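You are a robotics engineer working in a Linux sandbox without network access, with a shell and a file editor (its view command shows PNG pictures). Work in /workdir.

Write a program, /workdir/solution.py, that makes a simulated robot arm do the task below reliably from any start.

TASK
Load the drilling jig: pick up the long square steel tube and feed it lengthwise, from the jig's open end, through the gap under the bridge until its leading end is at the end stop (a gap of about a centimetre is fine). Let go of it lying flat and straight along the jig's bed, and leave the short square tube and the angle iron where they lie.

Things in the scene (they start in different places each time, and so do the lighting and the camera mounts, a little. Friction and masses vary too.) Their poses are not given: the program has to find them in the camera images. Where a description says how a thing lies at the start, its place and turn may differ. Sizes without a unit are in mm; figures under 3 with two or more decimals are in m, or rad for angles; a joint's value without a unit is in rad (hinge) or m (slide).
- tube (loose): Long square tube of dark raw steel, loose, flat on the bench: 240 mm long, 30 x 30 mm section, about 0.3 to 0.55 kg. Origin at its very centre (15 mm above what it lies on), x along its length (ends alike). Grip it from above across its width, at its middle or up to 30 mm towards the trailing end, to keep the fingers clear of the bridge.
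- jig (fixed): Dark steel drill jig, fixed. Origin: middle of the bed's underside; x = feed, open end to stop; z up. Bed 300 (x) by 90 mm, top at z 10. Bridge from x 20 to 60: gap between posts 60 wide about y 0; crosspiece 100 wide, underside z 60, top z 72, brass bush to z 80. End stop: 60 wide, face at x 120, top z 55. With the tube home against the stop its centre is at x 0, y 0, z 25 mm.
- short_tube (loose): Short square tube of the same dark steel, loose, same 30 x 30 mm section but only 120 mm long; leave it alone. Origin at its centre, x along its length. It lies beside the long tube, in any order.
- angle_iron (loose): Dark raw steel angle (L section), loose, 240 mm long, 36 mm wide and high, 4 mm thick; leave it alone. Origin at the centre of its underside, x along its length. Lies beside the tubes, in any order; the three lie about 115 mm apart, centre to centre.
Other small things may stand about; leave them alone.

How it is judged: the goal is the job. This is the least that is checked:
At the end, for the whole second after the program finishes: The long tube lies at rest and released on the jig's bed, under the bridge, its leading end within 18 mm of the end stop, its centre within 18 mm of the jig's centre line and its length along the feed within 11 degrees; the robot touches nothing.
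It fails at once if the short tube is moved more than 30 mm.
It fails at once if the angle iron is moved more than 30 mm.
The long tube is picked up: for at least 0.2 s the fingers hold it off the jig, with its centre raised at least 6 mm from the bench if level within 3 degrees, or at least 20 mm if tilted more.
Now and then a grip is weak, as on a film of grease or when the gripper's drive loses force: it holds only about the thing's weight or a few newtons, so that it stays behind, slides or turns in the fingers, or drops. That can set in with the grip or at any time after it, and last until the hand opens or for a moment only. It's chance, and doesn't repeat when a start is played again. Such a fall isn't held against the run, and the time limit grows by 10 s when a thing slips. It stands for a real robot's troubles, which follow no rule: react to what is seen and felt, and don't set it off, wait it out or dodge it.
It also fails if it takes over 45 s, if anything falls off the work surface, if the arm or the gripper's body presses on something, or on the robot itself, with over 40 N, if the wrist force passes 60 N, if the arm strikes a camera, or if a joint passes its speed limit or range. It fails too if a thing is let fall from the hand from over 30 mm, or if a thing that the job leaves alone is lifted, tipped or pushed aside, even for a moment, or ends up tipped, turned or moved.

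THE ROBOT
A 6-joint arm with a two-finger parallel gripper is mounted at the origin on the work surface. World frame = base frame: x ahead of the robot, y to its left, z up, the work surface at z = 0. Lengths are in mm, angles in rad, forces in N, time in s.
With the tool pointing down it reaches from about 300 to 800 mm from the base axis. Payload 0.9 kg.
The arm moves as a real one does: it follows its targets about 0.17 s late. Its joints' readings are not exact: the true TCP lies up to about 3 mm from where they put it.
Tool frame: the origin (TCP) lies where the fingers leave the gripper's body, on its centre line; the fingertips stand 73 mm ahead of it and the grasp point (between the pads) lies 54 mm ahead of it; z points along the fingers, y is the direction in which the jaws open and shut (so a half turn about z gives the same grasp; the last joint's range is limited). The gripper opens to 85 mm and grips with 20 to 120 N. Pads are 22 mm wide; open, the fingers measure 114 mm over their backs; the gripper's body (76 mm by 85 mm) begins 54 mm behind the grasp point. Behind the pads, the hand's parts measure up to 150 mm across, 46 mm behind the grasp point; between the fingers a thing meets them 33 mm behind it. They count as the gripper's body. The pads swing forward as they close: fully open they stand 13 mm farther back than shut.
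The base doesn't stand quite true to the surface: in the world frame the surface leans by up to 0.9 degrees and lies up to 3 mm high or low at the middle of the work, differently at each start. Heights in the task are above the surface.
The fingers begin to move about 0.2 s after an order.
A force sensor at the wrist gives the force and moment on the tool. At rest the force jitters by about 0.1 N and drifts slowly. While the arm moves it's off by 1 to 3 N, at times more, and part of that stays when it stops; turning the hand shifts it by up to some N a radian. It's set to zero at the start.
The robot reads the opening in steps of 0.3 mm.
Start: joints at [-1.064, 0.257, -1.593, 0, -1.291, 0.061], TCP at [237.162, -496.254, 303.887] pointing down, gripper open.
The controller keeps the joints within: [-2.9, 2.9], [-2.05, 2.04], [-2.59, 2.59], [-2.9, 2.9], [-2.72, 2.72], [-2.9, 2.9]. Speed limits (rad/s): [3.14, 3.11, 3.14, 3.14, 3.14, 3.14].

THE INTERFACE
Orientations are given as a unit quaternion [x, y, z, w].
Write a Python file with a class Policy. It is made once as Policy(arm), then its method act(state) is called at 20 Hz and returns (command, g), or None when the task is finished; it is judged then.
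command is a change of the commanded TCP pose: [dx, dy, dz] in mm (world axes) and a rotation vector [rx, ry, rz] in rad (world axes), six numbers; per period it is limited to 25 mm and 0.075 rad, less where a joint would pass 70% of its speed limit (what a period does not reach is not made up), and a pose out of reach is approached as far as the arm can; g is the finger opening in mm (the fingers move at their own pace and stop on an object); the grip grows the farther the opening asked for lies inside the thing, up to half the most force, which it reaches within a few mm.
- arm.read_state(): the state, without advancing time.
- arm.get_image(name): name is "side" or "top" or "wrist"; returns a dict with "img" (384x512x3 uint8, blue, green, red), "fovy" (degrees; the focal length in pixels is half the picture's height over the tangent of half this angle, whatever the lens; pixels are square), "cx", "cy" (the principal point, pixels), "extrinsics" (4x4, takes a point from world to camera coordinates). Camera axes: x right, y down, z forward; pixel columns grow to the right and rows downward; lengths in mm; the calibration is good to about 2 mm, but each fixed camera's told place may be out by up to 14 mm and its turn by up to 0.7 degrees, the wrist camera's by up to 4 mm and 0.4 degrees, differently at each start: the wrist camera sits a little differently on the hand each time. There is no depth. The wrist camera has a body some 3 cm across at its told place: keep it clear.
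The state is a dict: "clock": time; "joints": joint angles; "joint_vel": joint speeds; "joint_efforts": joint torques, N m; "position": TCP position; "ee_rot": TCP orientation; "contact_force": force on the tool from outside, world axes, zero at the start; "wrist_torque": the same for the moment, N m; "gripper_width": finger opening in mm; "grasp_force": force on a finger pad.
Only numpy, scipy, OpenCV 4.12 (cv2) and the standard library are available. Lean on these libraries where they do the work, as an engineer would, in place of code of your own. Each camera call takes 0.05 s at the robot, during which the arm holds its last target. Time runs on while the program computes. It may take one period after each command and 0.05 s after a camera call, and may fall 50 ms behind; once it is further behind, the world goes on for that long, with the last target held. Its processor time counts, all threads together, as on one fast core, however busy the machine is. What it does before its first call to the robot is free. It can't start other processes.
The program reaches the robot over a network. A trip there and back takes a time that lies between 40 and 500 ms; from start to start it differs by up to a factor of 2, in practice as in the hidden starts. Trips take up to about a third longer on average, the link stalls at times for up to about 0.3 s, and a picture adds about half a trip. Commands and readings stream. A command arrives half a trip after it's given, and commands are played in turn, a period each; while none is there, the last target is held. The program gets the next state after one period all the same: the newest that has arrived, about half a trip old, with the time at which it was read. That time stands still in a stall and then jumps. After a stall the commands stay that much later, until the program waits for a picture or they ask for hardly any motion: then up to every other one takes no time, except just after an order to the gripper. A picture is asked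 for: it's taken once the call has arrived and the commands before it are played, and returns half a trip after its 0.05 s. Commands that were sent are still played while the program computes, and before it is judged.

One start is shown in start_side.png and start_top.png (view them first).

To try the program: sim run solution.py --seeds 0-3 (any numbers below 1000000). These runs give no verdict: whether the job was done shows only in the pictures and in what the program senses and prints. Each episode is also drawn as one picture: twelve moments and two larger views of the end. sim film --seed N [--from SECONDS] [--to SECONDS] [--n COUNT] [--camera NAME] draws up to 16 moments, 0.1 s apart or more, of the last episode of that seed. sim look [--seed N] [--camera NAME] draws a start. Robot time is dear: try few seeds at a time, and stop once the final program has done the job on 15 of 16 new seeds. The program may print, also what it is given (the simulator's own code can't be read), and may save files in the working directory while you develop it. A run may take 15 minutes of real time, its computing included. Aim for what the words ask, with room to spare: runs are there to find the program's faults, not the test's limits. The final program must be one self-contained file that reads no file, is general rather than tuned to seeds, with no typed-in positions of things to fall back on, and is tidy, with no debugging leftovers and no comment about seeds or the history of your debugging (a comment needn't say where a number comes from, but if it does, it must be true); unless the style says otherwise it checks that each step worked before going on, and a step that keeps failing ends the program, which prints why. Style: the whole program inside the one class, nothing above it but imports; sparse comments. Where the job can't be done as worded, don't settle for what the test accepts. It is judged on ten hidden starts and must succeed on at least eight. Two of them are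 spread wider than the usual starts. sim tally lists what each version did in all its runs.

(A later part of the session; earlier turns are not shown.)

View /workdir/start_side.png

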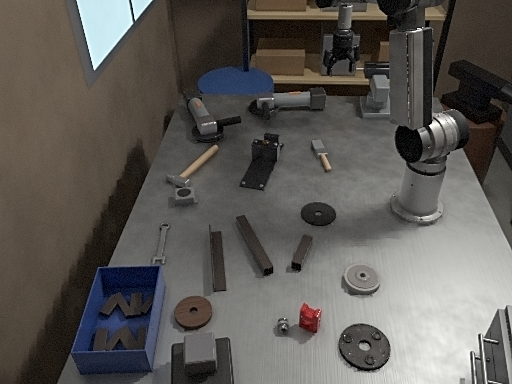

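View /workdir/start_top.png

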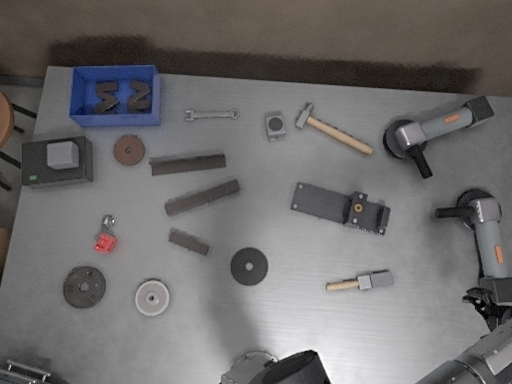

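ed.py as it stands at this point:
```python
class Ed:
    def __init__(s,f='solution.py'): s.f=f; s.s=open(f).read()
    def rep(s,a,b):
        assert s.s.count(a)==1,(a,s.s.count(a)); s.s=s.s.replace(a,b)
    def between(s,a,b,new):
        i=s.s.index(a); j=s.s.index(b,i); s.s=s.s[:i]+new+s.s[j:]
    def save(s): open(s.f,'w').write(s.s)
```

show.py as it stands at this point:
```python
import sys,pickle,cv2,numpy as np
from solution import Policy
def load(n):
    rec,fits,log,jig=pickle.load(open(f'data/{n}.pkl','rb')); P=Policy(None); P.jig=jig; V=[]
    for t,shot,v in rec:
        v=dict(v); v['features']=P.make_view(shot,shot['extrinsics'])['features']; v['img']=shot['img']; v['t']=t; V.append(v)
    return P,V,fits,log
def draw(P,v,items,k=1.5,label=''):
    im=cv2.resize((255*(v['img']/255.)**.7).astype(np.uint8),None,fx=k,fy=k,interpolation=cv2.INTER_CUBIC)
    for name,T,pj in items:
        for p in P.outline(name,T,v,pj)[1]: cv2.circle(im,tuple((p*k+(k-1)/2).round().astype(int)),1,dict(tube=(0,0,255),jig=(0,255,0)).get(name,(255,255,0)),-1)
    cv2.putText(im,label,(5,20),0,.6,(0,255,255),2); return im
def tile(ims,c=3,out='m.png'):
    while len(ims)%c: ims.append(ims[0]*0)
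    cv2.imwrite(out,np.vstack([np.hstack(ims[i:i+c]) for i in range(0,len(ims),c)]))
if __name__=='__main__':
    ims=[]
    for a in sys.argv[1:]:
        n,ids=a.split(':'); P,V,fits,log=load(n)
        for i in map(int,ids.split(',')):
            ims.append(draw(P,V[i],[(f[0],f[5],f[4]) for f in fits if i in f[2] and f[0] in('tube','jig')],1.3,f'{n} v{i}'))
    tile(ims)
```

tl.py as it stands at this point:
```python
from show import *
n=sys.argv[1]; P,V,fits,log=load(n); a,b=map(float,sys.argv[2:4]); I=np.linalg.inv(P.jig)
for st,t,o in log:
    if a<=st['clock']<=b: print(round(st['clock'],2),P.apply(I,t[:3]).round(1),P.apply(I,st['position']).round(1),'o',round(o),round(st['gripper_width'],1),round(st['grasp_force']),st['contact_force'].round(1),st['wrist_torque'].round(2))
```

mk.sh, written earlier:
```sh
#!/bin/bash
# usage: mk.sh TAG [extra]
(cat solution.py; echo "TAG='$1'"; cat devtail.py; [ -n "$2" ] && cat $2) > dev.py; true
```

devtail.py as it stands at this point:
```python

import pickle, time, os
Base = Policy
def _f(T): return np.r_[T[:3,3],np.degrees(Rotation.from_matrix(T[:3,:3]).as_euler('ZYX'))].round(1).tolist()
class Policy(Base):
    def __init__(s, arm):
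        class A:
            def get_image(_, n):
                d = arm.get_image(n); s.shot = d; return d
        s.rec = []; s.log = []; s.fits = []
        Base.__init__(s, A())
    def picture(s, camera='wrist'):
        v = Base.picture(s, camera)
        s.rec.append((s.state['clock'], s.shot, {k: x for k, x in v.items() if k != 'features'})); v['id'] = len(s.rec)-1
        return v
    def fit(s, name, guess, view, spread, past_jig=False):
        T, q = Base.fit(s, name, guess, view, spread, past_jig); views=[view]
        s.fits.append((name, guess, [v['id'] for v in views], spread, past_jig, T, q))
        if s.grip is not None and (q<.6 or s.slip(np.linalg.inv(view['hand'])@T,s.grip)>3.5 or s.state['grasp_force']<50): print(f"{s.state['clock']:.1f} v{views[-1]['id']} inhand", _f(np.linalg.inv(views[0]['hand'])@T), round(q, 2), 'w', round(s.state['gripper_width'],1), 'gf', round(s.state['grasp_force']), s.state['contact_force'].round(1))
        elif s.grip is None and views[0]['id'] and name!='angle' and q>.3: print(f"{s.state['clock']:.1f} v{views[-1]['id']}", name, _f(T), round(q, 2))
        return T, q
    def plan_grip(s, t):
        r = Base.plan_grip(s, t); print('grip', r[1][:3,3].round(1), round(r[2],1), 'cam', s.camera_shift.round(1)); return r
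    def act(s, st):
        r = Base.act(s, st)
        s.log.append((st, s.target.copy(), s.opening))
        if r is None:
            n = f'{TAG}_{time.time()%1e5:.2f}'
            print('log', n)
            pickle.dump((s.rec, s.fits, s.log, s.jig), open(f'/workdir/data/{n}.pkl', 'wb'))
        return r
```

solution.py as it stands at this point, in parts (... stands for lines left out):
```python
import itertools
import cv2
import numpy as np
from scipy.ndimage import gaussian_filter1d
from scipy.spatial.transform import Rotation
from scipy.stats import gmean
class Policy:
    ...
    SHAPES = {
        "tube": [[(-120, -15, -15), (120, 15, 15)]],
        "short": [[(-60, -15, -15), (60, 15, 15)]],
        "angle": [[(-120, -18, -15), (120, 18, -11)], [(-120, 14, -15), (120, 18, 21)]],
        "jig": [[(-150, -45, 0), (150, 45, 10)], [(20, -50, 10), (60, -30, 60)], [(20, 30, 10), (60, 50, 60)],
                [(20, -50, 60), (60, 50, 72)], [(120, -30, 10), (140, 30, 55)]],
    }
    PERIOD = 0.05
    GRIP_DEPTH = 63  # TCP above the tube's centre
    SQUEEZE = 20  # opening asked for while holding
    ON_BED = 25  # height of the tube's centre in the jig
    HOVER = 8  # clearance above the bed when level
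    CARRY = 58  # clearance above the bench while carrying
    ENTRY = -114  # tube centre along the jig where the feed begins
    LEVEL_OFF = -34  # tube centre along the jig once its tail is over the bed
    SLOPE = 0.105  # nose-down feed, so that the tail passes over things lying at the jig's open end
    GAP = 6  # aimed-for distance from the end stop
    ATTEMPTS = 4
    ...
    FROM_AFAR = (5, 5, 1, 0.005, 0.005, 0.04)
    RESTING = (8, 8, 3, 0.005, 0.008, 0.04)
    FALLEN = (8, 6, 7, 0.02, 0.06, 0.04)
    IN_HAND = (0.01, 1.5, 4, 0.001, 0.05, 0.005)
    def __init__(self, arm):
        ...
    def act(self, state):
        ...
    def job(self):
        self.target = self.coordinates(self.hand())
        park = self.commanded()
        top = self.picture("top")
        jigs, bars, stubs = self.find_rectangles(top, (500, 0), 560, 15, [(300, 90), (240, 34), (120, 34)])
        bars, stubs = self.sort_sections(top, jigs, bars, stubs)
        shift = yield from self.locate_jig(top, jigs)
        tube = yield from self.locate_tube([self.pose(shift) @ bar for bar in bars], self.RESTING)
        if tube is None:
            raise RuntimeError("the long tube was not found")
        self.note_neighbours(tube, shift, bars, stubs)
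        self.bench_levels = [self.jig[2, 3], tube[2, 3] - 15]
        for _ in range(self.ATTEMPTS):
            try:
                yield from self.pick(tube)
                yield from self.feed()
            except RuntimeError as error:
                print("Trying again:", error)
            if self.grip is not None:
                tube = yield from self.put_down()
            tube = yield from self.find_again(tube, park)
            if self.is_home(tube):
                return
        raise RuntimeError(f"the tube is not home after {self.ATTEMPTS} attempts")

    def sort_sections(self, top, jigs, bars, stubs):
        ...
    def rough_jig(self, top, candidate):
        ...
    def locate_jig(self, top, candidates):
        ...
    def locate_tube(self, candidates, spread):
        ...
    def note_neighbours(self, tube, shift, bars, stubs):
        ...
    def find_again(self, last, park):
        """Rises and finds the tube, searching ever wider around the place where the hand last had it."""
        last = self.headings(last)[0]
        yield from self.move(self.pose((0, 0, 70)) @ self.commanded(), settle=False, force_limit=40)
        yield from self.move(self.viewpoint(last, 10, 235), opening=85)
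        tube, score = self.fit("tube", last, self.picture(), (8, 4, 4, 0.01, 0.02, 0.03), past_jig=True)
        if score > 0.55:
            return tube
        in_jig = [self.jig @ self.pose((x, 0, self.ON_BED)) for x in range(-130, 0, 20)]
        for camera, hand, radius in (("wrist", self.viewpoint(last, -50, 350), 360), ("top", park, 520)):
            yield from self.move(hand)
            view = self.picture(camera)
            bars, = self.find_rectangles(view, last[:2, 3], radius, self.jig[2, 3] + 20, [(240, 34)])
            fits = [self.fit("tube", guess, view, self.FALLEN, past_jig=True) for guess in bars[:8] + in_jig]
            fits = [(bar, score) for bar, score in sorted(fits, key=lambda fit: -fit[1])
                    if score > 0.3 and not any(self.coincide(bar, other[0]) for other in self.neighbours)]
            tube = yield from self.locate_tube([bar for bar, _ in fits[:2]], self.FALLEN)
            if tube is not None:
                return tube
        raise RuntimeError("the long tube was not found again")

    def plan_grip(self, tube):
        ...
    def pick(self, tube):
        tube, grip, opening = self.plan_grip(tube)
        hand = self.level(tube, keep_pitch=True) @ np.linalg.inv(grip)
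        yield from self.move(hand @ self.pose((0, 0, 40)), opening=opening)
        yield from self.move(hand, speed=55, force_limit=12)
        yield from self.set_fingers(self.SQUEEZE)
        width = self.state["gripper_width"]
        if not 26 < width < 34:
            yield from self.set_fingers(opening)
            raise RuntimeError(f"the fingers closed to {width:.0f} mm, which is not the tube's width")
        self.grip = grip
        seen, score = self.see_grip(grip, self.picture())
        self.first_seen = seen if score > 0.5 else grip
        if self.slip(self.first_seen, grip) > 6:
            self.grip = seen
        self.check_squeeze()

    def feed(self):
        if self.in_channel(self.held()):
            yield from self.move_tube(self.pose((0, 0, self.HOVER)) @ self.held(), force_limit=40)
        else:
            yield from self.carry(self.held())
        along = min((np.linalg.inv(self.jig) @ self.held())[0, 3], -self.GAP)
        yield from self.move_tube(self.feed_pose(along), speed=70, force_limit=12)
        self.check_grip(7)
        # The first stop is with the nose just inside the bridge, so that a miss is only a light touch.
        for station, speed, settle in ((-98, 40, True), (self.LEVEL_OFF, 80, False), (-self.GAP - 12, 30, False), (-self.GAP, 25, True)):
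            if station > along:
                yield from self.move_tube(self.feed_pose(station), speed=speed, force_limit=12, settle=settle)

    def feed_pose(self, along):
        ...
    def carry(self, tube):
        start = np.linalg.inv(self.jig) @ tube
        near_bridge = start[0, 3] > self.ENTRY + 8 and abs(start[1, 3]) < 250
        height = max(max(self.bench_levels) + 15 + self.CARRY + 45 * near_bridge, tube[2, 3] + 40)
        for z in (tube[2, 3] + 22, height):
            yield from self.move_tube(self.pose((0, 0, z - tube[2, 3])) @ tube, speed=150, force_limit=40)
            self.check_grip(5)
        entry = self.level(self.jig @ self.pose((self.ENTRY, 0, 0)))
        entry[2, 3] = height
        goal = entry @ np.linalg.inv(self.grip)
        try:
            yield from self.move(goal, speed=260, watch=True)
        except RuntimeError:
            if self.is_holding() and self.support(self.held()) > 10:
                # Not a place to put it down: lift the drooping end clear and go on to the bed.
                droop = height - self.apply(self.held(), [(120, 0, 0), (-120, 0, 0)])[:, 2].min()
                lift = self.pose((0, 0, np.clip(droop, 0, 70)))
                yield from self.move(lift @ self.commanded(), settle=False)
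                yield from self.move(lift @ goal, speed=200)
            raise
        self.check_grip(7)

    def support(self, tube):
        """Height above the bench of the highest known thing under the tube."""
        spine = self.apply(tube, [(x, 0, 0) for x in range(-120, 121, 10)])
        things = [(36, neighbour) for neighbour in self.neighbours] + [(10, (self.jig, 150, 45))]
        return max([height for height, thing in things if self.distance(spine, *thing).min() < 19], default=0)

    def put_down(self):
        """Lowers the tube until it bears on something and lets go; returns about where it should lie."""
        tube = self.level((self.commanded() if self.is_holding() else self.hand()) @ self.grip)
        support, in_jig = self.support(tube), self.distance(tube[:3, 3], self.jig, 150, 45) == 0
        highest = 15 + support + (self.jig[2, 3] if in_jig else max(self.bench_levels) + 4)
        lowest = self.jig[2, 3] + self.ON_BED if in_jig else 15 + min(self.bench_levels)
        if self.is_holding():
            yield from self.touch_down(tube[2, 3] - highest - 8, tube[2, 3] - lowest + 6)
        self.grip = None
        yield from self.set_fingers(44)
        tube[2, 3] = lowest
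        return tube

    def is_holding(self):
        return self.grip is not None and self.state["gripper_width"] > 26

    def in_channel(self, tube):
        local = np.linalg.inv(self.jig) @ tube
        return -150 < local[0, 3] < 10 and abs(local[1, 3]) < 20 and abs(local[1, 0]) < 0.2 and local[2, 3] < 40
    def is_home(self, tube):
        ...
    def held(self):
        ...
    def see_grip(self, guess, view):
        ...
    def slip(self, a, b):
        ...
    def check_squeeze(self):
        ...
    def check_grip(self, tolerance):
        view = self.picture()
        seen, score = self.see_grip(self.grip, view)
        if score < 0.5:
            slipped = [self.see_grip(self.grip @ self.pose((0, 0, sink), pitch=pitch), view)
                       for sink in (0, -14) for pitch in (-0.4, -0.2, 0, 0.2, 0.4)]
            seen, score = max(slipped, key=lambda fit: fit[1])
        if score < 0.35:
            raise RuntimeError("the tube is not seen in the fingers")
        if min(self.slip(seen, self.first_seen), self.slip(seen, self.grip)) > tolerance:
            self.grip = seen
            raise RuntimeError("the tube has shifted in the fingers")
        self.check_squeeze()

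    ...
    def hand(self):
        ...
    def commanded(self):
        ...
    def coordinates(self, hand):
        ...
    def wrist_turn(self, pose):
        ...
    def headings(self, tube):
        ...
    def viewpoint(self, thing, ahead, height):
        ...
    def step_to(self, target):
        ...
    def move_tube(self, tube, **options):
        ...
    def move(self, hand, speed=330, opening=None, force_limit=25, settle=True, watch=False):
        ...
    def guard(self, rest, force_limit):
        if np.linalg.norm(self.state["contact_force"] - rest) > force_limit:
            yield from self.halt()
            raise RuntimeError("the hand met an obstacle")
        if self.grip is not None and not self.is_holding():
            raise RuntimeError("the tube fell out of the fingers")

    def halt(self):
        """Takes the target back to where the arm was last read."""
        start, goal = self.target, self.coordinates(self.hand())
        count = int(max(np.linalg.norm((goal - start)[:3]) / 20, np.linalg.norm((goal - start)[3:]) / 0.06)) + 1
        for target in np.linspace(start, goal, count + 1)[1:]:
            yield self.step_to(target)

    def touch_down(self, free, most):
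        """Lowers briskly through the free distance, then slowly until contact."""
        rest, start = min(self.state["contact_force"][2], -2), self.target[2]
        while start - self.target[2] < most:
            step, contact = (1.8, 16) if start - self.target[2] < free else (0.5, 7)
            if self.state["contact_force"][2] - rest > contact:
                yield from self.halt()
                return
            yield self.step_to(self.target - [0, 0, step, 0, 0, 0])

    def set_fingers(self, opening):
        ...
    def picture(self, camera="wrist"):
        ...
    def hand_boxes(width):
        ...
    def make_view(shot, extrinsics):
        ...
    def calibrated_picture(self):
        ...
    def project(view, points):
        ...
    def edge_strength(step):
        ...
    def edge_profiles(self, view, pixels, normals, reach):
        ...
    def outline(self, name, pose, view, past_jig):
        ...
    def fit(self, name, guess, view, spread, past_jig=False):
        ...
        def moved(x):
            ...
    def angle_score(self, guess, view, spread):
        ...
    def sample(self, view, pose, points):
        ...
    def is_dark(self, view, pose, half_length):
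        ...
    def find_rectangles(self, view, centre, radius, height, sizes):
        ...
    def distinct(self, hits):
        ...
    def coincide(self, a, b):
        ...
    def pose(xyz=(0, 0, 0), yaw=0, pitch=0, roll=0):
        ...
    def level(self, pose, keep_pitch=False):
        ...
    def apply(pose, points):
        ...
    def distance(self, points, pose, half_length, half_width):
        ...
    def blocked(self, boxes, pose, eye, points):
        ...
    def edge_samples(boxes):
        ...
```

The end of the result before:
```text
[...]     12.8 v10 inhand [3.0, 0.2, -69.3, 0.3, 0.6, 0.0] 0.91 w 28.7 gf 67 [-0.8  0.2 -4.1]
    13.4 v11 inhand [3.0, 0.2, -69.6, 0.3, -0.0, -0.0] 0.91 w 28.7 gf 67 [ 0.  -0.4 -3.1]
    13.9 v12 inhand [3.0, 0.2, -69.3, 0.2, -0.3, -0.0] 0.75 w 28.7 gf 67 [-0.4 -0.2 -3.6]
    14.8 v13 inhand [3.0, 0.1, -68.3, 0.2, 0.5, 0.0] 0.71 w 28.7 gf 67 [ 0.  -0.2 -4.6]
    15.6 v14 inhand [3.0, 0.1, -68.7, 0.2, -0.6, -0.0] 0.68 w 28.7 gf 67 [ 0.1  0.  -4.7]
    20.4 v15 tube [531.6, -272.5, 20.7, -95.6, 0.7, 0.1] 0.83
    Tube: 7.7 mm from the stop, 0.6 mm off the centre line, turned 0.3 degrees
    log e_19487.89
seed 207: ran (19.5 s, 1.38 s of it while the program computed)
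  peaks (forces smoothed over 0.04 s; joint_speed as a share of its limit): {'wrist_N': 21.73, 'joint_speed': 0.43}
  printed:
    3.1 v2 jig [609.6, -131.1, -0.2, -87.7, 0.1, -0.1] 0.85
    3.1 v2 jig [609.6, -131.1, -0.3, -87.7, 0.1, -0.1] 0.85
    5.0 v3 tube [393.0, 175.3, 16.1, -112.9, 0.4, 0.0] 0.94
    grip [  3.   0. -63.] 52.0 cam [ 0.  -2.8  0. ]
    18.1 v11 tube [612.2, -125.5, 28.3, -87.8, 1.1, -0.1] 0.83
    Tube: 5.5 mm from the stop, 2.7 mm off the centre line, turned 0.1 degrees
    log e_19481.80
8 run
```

```bash
cd /workdir; export OPENBLAS_NUM_THREADS=1; python3 - <<'E'
from ed import Ed
e=Ed()
e.between('''        if min(self.slip(seen''','''        self.check_squeeze()

    # Motion''','''        slip = self.slip(seen, self.first_seen)
        if slip > tolerance or (slip > 3 and score > 0.85):
            self.grip = seen
        if slip > tolerance:
            raise RuntimeError("the tube has shifted in the fingers")
''')
e.s=e.s.replace('self.check_grip(7)','self.check_grip(8)')
e.save()
E
cat > inj2.tmpl <<'E'
Dev = Policy
class Policy(Dev):
    t0 = None; done = False; w = 29.85
    def act(s, st):
        gf = st['grasp_force']
        if s.t0 is not None and not s.done: st = dict(st, grasp_force=60.)
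        r = Dev.act(s, st)
        if r is None: return r
        if s.t0 is None and s.grip is not None: s.t0 = st['clock']
        if s.t0 is not None and not s.done:
            if s.opening != s.SQUEEZE: s.done = True; print('inject end', st['clock'], s.w)
            elif st['gripper_width'] < 29.5 and st['clock'] > s.t0 + 1 or gf < .3: return r
            else:
                if gf > GF and st['clock'] > s.t0 + START: s.w += .012
                return r[0], s.w
        return r
E
sed -i 's/elif st\[.gripper_width.\] < 29.5.*/elif gf < .3 and st["clock"] > s.t0 + 1: s.w = 20; s.done = True; print("lost", st["clock"]); return r/' inj2.tmpl
run(){ (echo "START,GF=$2"; cat inj2.tmpl) > inj_$1.txt; ./mk.sh $1 inj_$1.txt; cp dev.py dev_$1.py; }
run f1 0,3.5; run f2 1.0,3.5
(sim run dev_f1.py --seeds 110-111; sim run dev_f2.py --seeds 112-113) | grep -v drawn
```

```text
seed 110: ran (27.52 s, 0.7 s of it while the program computed)
  peaks (forces smoothed over 0.04 s; joint_speed as a share of its limit): {'wrist_N': 15.42, 'joint_speed': 0.4}
  printed:
    2.9 v2 jig [649.1, -80.5, 1.3, -90.1, 0.2, 0.7] 0.92
    2.9 v2 jig [649.2, -80.5, 1.2, -90.1, 0.2, 0.8] 0.93
    5.5 v3 tube [536.7, 312.2, 14.7, 23.9, -0.2, 0.1] 0.94
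    grip [  3.   0. -63.] 52.0 cam [ 0.  -0.6  0. ]
    lost 9.6167
    Trying again: the tube fell out of the fingers
    11.8 v6 tube [535.5, 312.2, 15.2, 23.9, -0.6, -0.0] 0.94
    Tube: 392.5 mm from the stop, -114.2 mm off the centre line, turned 66.0 degrees
    grip [  3.   0. -63.] 52.0 cam [ 0.  -0.6  0. ]
    26.1 v16 tube [650.7, -72.9, 29.0, -90.1, 0.1, 0.0] 0.89
    Tube: 7.7 mm from the stop, 1.9 mm off the centre line, turned 0.1 degrees
    log f1_19574.31
seed 111: ran (24.77 s, 1.03 s of it while the program computed)
  peaks (forces smoothed over 0.04 s; joint_speed as a share of its limit): {'wrist_N': 17.13, 'joint_speed': 0.41}
  printed:
    2.8 v2 jig [503.4, -141.8, 1.1, -84.4, -0.3, 0.2] 0.76
    2.8 v2 jig [503.5, -141.8, 1.2, -84.4, -0.4, 0.2] 0.76
    4.9 v3 tube [548.4, 192.7, 14.4, -87.8, -0.4, 0.1] 0.89
    grip [  3.   0. -63.] 52.0 cam [0.  0.4 0. ]
    lost 8.9917
    Trying again: the tube fell out of the fingers
    10.9 v6 tube [549.5, 192.7, 14.7, -87.6, -0.7, -0.0] 0.9
    Tube: 328.4 mm from the stop, 78.5 mm off the centre line, turned 3.2 degrees
    grip [  3.   0. -63.] 52.0 cam [0.  0.4 0. ]
    23.3 v13 tube [504.8, -133.5, 26.9, -84.2, -0.2, -0.0] 0.82
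    Tube: 8.0 mm from the stop, 2.2 mm off the centre line, turned 0.2 degrees
    log f1_19567.60
2 run
seed 112: ran (30.97 s, 1.09 s of it while the program computed)
  peaks (forces smoothed over 0.04 s; joint_speed as a share of its limit): {'wrist_N': 14.99, 'joint_speed': 0.46}
  printed:
    3.2 v2 jig [646.5, -87.1, -2.1, -106.5, -0.1, 0.6] 0.82
    3.2 v2 jig [646.5, -87.1, -2.1, -106.5, -0.1, 0.7] 0.82
    6.5 v3 tube [601.5, 164.9, 10.2, 31.1, -0.1, 0.0] 0.91
    grip [  3.   0. -63.] 52.0 cam [0.  1.6 0. ]
    11.8 v7 inhand [3.0, -4.6, -67.5, 0.1, -2.0, -0.0] 0.17 w 30.1 gf 60 [-0.1 -0.3  0.2]
    11.8 v7 inhand [2.5, 0.2, -61.8, 0.0, -23.0, -0.0] 0.06 w 30.1 gf 60 [-0.1 -0.3  0.2]
    11.8 v7 inhand [3.6, 5.2, -65.7, 0.7, -10.3, -0.1] 0.23 w 30.1 gf 60 [-0.1 -0.3  0.2]
    11.8 v7 inhand [3.0, -4.6, -67.5, 0.1, -2.0, -0.0] 0.17 w 30.1 gf 60 [-0.1 -0.3  0.2]
    11.8 v7 inhand [2.4, -3.0, -66.2, 0.2, 8.2, 0.0] 0.12 w 30.1 gf 60 [-0.1 -0.3  0.2]
    11.8 v7 inhand [0.4, 5.0, -69.3, 0.6, 30.4, 0.2] 0.36 w 30.1 gf 60 [-0.1 -0.3  0.2]
    11.8 v7 inhand [4.4, -3.5, -80.4, -0.5, -14.6, 0.2] 0.12 w 30.1 gf 60 [-0.1 -0.3  0.2]
    11.8 v7 inhand [3.7, -2.8, -80.4, -0.3, -6.7, 0.0] 0.17 w 30.1 gf 60 [-0.1 -0.3  0.2]
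    11.8 v7 inhand [3.0, -2.7, -79.9, 0.1, -2.0, -0.0] 0.17 w 30.1 gf 60 [-0.1 -0.3  0.2]
    11.8 v7 inhand [2.9, -1.0, -77.6, 0.2, 8.7, 0.0] 0.14 w 30.1 gf 60 [-0.1 -0.3  0.2]
    11.8 v7 inhand [1.4, 4.9, -80.8, 0.6, 26.7, 0.3] 0.41 w 30.1 gf 60 [-0.1 -0.3  0.2]
    lost 11.7833
    Trying again: the tube fell out of the fingers
    14.4 v8 tube [601.4, 164.6, 10.1, 28.0, -0.3, -0.5] 0.93
    Tube: 228.5 mm from the stop, -114.7 mm off the centre line, turned 45.5 degrees
    grip [  3.   0. -63.] 52.0 cam [0.  1.6 0. ]
    29.5 v19 tube [649.1, -80.2, 25.0, -106.0, 0.1, 0.0] 0.74
    Tube: 7.3 mm from the stop, 0.8 mm off the centre line, turned 0.5 degrees
    log f2_19646.12
seed 113: ran (16.04 s, 1.11 s of it while the program computed)
  peaks (forces smoothed over 0.04 s; joint_speed as a share of its limit): {'wrist_N': 54.92, 'joint_speed': 0.41}
  printed:
    2.8 v2 jig [504.4, -159.7, -0.6, -86.4, 0.3, -0.0] 0.81
    2.8 v2 jig [504.4, -159.7, -0.7, -86.4, 0.3, -0.0] 0.8
    4.8 v3 tube [560.5, 152.2, 15.9, -50.9, -0.1, -0.0] 0.93
    grip [  3.   0. -63.] 52.0 cam [ 0. -0.  0.]
    lost 9.55
    9.7 v7 inhand [3.0, -0.6, -62.5, 0.0, 0.1, 0.0] 0.1 w 29.8 gf 0 [0.6 1.  0.1]
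    9.7 v7 inhand [1.8, 0.2, -60.2, 0.1, -25.4, -0.0] 0.15 w 29.8 gf 0 [0.6 1.  0.1]
    9.7 v7 inhand [2.0, -0.0, -58.0, 0.0, -12.9, -0.0] 0.09 w 29.8 gf 0 [0.6 1.  0.1]
    9.7 v7 inhand [3.0, -0.6, -62.5, 0.0, 0.1, 0.0] 0.1 w 29.8 gf 0 [0.6 1.  0.1]
    9.7 v7 inhand [2.6, -0.9, -65.0, -0.0, 11.7, -0.0] 0.12 w 29.8 gf 0 [0.6 1.  0.1]
    9.7 v7 inhand [3.7, -0.6, -61.4, 0.0, 22.8, 0.0] 0.09 w 29.8 gf 0 [0.6 1.  0.1]
    9.7 v7 inhand [2.3, -0.9, -75.4, -0.0, -23.2, 0.0] 0.08 w 29.8 gf 0 [0.6 1.  0.1]
    9.7 v7 inhand [3.2, 0.2, -78.0, -0.0, -11.2, 0.0] 0.09 w 29.8 gf 0 [0.6 1.  0.1]
    9.7 v7 inhand [3.0, -1.5, -77.8, -0.0, 0.0, 0.0] 0.09 w 29.8 gf 0 [0.6 1.  0.1]
    9.7 v7 inhand [3.1, -1.1, -76.7, -0.0, 11.4, -0.0] 0.07 w 29.8 gf 0 [0.6 1.  0.1]
    9.7 v7 inhand [3.3, -1.1, -76.4, -0.0, 22.9, -0.0] 0.08 w 29.8 gf 0 [0.6 1.  0.1]
    Trying again: the tube is not seen in the fingers
    Giving up: the hand met an obstacle
    log f2_19616.55
2 run
```

```bash
cd /workdir; export OPENBLAS_NUM_THREADS=1; python3 - <<'E'
from show import *
ims=[]
for n,ids in (('f2_19646.12',(6,7,8)),('f2_19616.55',(5,6,7))):
    P,V,f,l=load(n); ims+=[draw(P,V[i],[],1.2,f'{n} {i}') for i in ids]
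tile(ims)
E
python3 tl.py f2_19616.55 9.2 12.2 | awk 'NR%2'
```

View /workdir/m.png

```text
9.36 [-302.8   70.7  135.8] [-310.9   74.1  136.6] o 20 29.8 60 [-0.7 -0.2 -5. ] [-0.06  0.08 -0.01]
9.46 [-280.9   62.3  135.9] [-310.9   74.1  136.6] o 20 29.8 60 [-0.2  0.2 -3.9] [ 0.03 -0.02 -0.03]
9.55 [-250.    50.5  136.1] [-308.3   73.4  137.6] o 20 29.8 60 [-0.1  1.4  0.1] [ 0.11 -0.04 -0.01]
9.66 [-214.5   36.9  136.3] [-291.5   66.7  137.4] o 20 29.8 0 [ 0.3  1.9 -1. ] [ 0.08 -0.03 -0.02]
9.94 [-214.4   36.9  132.7] [-220.6   41.   139.3] o 20 19.9 0 [ 0.  -0.7  0.1] [-0.07  0.01 -0.01]
10.05 [-214.4   36.9  129.1] [-215.7   38.9  138.2] o 20 19.9 0 [-0.1 -0.1 -0.2] [-0.02  0.01  0.  ]
10.15 [-214.4   36.9  125.5] [-215.4   38.4  136.9] o 20 19.9 0 [-0.3  0.1  0.1] [-0.    0.02 -0.  ]
10.24 [-214.4   36.9  121.9] [-215.4   38.2  134.4] o 20 19.9 0 [-0.1  0.   0.4] [ 0.01 -0.   -0.01]
10.34 [-214.4   36.9  118.3] [-215.1   37.7  129.9] o 20 19.9 0 [-0.2  0.3  0.2] [ 0.   -0.01 -0.01]
10.44 [-214.3   36.9  114.7] [-214.7   37.3  125.3] o 20 19.9 0 [-0.1  0.2  0.1] [-0.    0.01 -0.01]
10.54 [-214.3   36.9  111.1] [-214.4   37.2  121.3] o 20 19.9 0 [0.  0.4 0.2] [ 0.01  0.   -0.01]
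10.64 [-214.3   36.9  107.5] [-214.3   37.1  117.5] o 20 19.9 0 [ 0.2  0.1 -0.1] [ 0.01 -0.01  0.  ]
10.74 [-214.3   36.9  103.9] [-214.2   37.1  113.8] o 20 19.9 0 [0.1 0.1 0.2] [ 0.01 -0.    0.  ]
10.84 [-214.3   36.9  100.3] [-214.1   37.   110.2] o 20 19.9 0 [-0.3  0.1 -0.2] [0.01 0.01 0.  ]
10.94 [-214.2   36.9   99.3] [-214.1   37.   106.6] o 20 19.9 0 [-0.3  0.1 -0.2] [-0.01 -0.01 -0.01]
11.05 [-214.2   36.9   98.3] [-214.    37.   102.8] o 20 19.9 0 [-0.2  0.6 -0.3] [ 0.02 -0.   -0.01]
11.14 [-214.2   36.9   97.3] [-214.    36.9  100.7] o 20 19.9 0 [-0.1  0.2 -0.3] [-0.01 -0.   -0.02]
11.24 [-214.2   36.9   96.3] [-214.    37.    99.5] o 20 19.9 0 [-0.1  0.2 -0. ] [ 0.01  0.01 -0.  ]
11.35 [-214.2   36.9   95.3] [-214.    37.1   98.5] o 20 19.9 0 [-0.1  0.2  0.1] [ 0.01 -0.01 -0.01]
11.44 [-214.2   36.9   94.3] [-214.    37.1   97.6] o 20 19.9 0 [ 0.1 -0.2  0. ] [0.01 0.   0.01]
11.55 [-214.2   36.9   93.3] [-214.    37.    96.4] o 20 19.9 0 [-0.2  0.2  0.3] [ 0.    0.02 -0.01]
11.64 [-214.2   36.9   92.3] [-214.    37.    95.5] o 20 19.9 0 [-0.1 -0.   0. ] [ 0.01  0.   -0.02]
11.75 [-214.2   36.9   91.3] [-214.    37.    94.4] o 20 19.9 0 [-0.1  0.1 -0.2] [0.01 0.02 0.  ]
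11.85 [-214.2   36.9   90.3] [-214.    37.    93.4] o 20 19.9 0 [ 0.1 -0.1  0. ] [ 0.01 -0.01  0.01]
11.95 [-214.2   36.9   89.3] [-214.    37.    92.4] o 20 19.9 0 [-0.2  0.2  0.1] [ 0.02 -0.01 -0.  ]
12.05 [-214.2   36.9   88.3] [-214.    37.    91.4] o 20 19.9 0 [-0.2 -0.1  0.2] [ 0.01  0.02 -0.01]
12.14 [-214.2   36.9   87.3] [-214.    37.    90.4] o 20 19.9 0 [-0.3 -0.  -0.1] [ 0.01  0.02 -0.  ]
```

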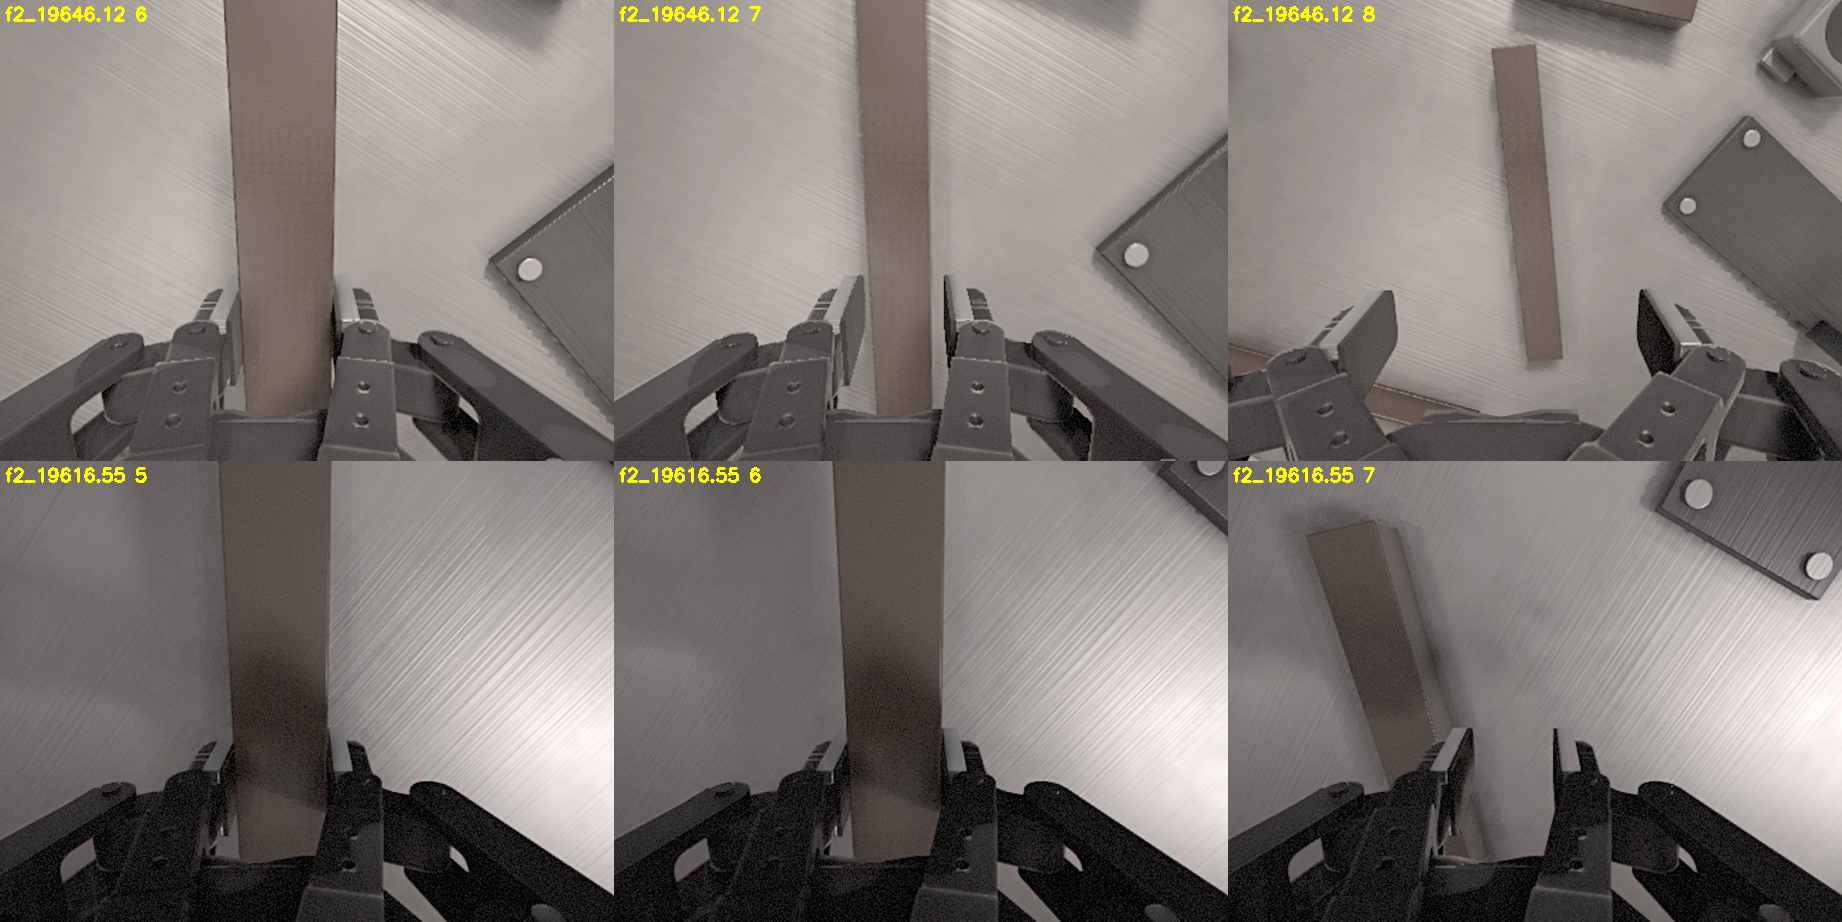

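```bash
cd /workdir; export OPENBLAS_NUM_THREADS=1; python3 - <<'E'
from ed import Ed
e=Ed()
e.rep('''                print("Trying again:", error)
            if self.grip is not None:
                tube = yield from self.put_down()
''','''                print("Trying again:", error)
                if self.grip is not None:
                    tube = self.hand() @ self.grip
                    yield from self.pause()
            if self.is_holding():
                tube = yield from self.put_down()
            self.grip = None
''')
e.rep('''        last = self.headings(last)[0]
''','''        last = self.level(self.headings(last)[0])
        last[2, 3] = self.resting_height(last)
''')
e.rep(', settle=False, force_limit=40)',', settle=False)')
e.s=e.s.replace(', force_limit=40)',')')
e.rep('''            if self.is_holding() and self.support''','''            yield from self.pause()
            if self.is_holding() and self.support''')
e.between('    def put_down','    def is_holding','''    def over_bed(self, tube):
        return self.distance(tube[:3, 3], self.jig, 150, 45) == 0

    def resting_height(self, tube):
        return self.jig[2, 3] + self.ON_BED if self.over_bed(tube) else np.mean(self.bench_levels) + 15

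    def put_down(self):
        """Lowers the tube until it bears on something and lets go; returns about where it is."""
        tube = self.level(self.held())
        floors = [self.jig[2, 3]] if self.over_bed(tube) else [max(self.bench_levels) + 3, min(self.bench_levels) - 3]
        clearance = tube[2, 3] - 15
        yield from self.touch_down(clearance - floors[0] - self.support(tube) - 9,
                                   clearance - floors[-1] - 10 * self.over_bed(tube) + 6)
        if self.is_holding():
            yield from self.set_fingers(44)
        return tube

''')
e.rep('''        if np.linalg.norm(self.state["contact_force"] - rest) > force_limit:
''','''        force = self.state["contact_force"]
        if np.linalg.norm(force - rest) > force_limit and np.linalg.norm(force) > np.linalg.norm(rest):
''')
e.rep('while start - self.target[2] < most:','while start - self.target[2] < most and self.is_holding():')
e.rep('(1.8, 16)','(1.3, 14)')
e.rep('''    def halt(self):''','''    def pause(self):
        """Holds still until the readings have caught up with the commands."""
        for _ in range(7):
            yield self.step_to(self.target)

    def halt(self):''')
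e.rep('if score < 0.35:','if score < 0.45:')
e.save()
E
run(){ (echo "START,GF=$2"; cat inj2.tmpl) > inj_$1.txt; ./mk.sh $1 inj_$1.txt; cp dev.py dev_$1.py; }
sed -i 's/if s.grip is not None and (q<.6 or/if s.grip is not None and q>.3 and (q<.6 or/' devtail.py
run g1 1.0,3.5; run g2 1.9,3.5;  run g3 4.2,3.5
(sim run dev_g1.py --seeds 113; sim run dev_g2.py --seeds 114-115; sim run dev_g3.py --seeds 116) | grep -v drawn
```

```text
seed 113: ran (28.16 s, 1.09 s of it while the program computed)
  peaks (forces smoothed over 0.04 s; joint_speed as a share of its limit): {'wrist_N': 17.63, 'joint_speed': 0.41}
  printed:
    2.5 v2 jig [504.4, -159.7, -0.6, -86.4, 0.3, -0.0] 0.8
    2.5 v2 jig [504.4, -159.7, -0.7, -86.4, 0.3, -0.0] 0.8
    4.4 v3 tube [560.5, 152.2, 15.9, -50.9, -0.0, -0.0] 0.93
    grip [  3.   0. -63.] 52.0 cam [ 0. -0.  0.]
    lost 9.1667
    Trying again: the tube is not seen in the fingers
    12.6 v9 tube [560.0, 152.3, 15.7, 129.1, -0.4, -1.8] 0.62
    14.3 v10 tube [560.5, 152.9, 16.2, -51.0, 0.1, 1.5] 0.93
    Tube: 308.5 mm from the stop, 75.8 mm off the centre line, turned 35.4 degrees
    grip [  3.   0. -63.] 52.0 cam [ 0. -0.  0.]
    20.1 v15 inhand [3.0, 0.9, -66.6, -0.0, 1.4, -0.0] 0.84 w 29.0 gf 60 [ 0.2 -0.1 -5.3]
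    26.7 v17 tube [505.1, -154.3, 28.9, -86.2, 0.8, 0.0] 0.82
    Tube: 5.5 mm from the stop, 1.0 mm off the centre line, turned 0.1 degrees
    log g1_19752.61
1 run
seed 114: ran (30.98 s, 1.96 s of it while the program computed)
  peaks (forces smoothed over 0.04 s; joint_speed as a share of its limit): {'wrist_N': 22.28, 'joint_speed': 0.41}
  printed:
    3.3 v2 jig [468.1, -191.3, -4.8, -83.1, -0.5, 0.5] 0.85
    3.3 v2 jig [468.2, -191.3, -4.8, -83.1, -0.6, 0.5] 0.85
    5.7 v3 tube [432.9, 78.6, 6.9, 14.7, -0.3, -0.1] 0.9
    grip [  3.   0. -63.] 52.0 cam [ 0.  -0.3  0. ]
    lost 11.5583
    Trying again: the tube is not seen in the fingers
    14.9 v11 tube [445.6, 11.3, 6.4, 157.0, -0.6, -3.4] 0.84
    14.9 v11 tube [378.7, 39.8, 3.7, 157.3, -2.0, -2.3] 0.3
    16.7 v12 tube [443.2, 10.1, 8.2, -23.2, -1.0, 2.8] 0.94
    Tube: 202.7 mm from the stop, -0.3 mm off the centre line, turned 59.8 degrees
    grip [  3.   0. -63.] 52.0 cam [ 0.  -0.3  0. ]
    29.5 v20 tube [469.5, -184.5, 22.8, -82.8, -0.0, 0.0] 0.82
    Tube: 6.3 mm from the stop, 2.4 mm off the centre line, turned 0.2 degrees
    log g2_19823.06
seed 115: ran (29.8 s, 1.26 s of it while the program computed)
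  peaks (forces smoothed over 0.04 s; joint_speed as a share of its limit): {'wrist_N': 17.04, 'joint_speed': 0.57}
  printed:
    2.5 v2 jig [489.7, -229.2, -6.2, -79.2, -0.4, 0.1] 0.78
    2.5 v2 jig [489.7, -229.2, -6.2, -79.2, -0.4, 0.1] 0.79
    4.6 v3 tube [596.5, 164.3, 6.4, -131.5, -0.3, -0.0] 0.92
    grip [  3.   0. -63.] 52.0 cam [ 0.  -0.2  0. ]
    10.4 v8 inhand [3.0, 0.2, -69.6, -0.0, 0.8, -0.0] 0.85 w 29.8 gf 60 [-0.1  1.  -4.4]
    lost 10.65
    Trying again: the tube fell out of the fingers
    14.1 v10 tube [517.6, -32.3, 5.1, 86.2, -1.8, -2.4] 0.7
    15.9 v11 tube [514.0, -32.7, 15.5, -94.4, -3.6, 2.2] 0.79
    Tube: 188.3 mm from the stop, 60.7 mm off the centre line, turned 15.2 degrees
    grip [  3.   0. -63.] 52.0 cam [ 0.  -0.2  0. ]
    21.5 v15 inhand [3.0, 0.5, -65.0, 0.2, 0.3, 0.0] 0.54 w 29.3 gf 59 [-0.1  0.4 -5. ]
    22.5 v16 inhand [3.0, 0.2, -67.1, 0.2, -0.5, -0.0] 0.72 w 29.3 gf 59 [ 0.2  0.1 -5.1]
    28.2 v17 tube [491.7, -223.6, 22.7, -78.9, 0.6, -0.0] 0.8
    Tube: 5.0 mm from the stop, 3.1 mm off the centre line, turned 0.3 degrees
    log g2_19818.93
2 run
seed 116: ran (30.47 s, 1.03 s of it while the program computed)
  peaks (forces smoothed over 0.04 s; joint_speed as a share of its limit): {'wrist_N': 19.32, 'joint_speed': 0.33}
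  printed:
    2.4 v2 jig [540.0, -230.8, -1.1, -75.0, -0.1, 0.5] 0.91
    2.4 v2 jig [540.1, -230.7, -1.1, -75.0, -0.1, 0.5] 0.91
    4.7 v3 tube [612.8, 197.5, 14.6, -36.2, 0.1, -0.1] 0.97
    grip [  3.   0. -63.] 52.0 cam [ 0.  -2.3  0. ]
    lost 14.7917
    18.1 v12 tube [521.3, -152.8, 21.5, 104.7, 2.2, -0.0] 0.75
    18.1 v12 tube [507.1, -216.4, 15.0, 105.3, 1.0, 0.9] 0.45
    18.1 v12 tube [521.5, -153.2, 22.4, -75.3, -2.2, 0.5] 0.71
    18.1 v12 tube [522.0, -155.4, 24.5, -75.3, -1.0, 0.5] 0.63
    18.1 v12 tube [523.1, -158.6, 30.1, -75.2, -0.6, 0.5] 0.62
    18.1 v12 tube [542.3, -224.4, 51.8, -74.7, 6.4, 0.5] 0.4
    19.7 v13 tube [520.2, -153.3, 23.9, -75.3, -1.6, 0.1] 0.87
    Tube: 79.9 mm from the stop, 1.2 mm off the centre line, turned 0.3 degrees
    grip [  3.   0. -63.] 52.0 cam [ 0.  -2.3  0. ]
    29.0 v16 tube [541.0, -228.1, 31.4, -75.0, 1.2, 0.0] 0.78
    Tube: 2.2 mm from the stop, 1.9 mm off the centre line, turned 0.1 degrees
    log g3_19894.74
1 run
```

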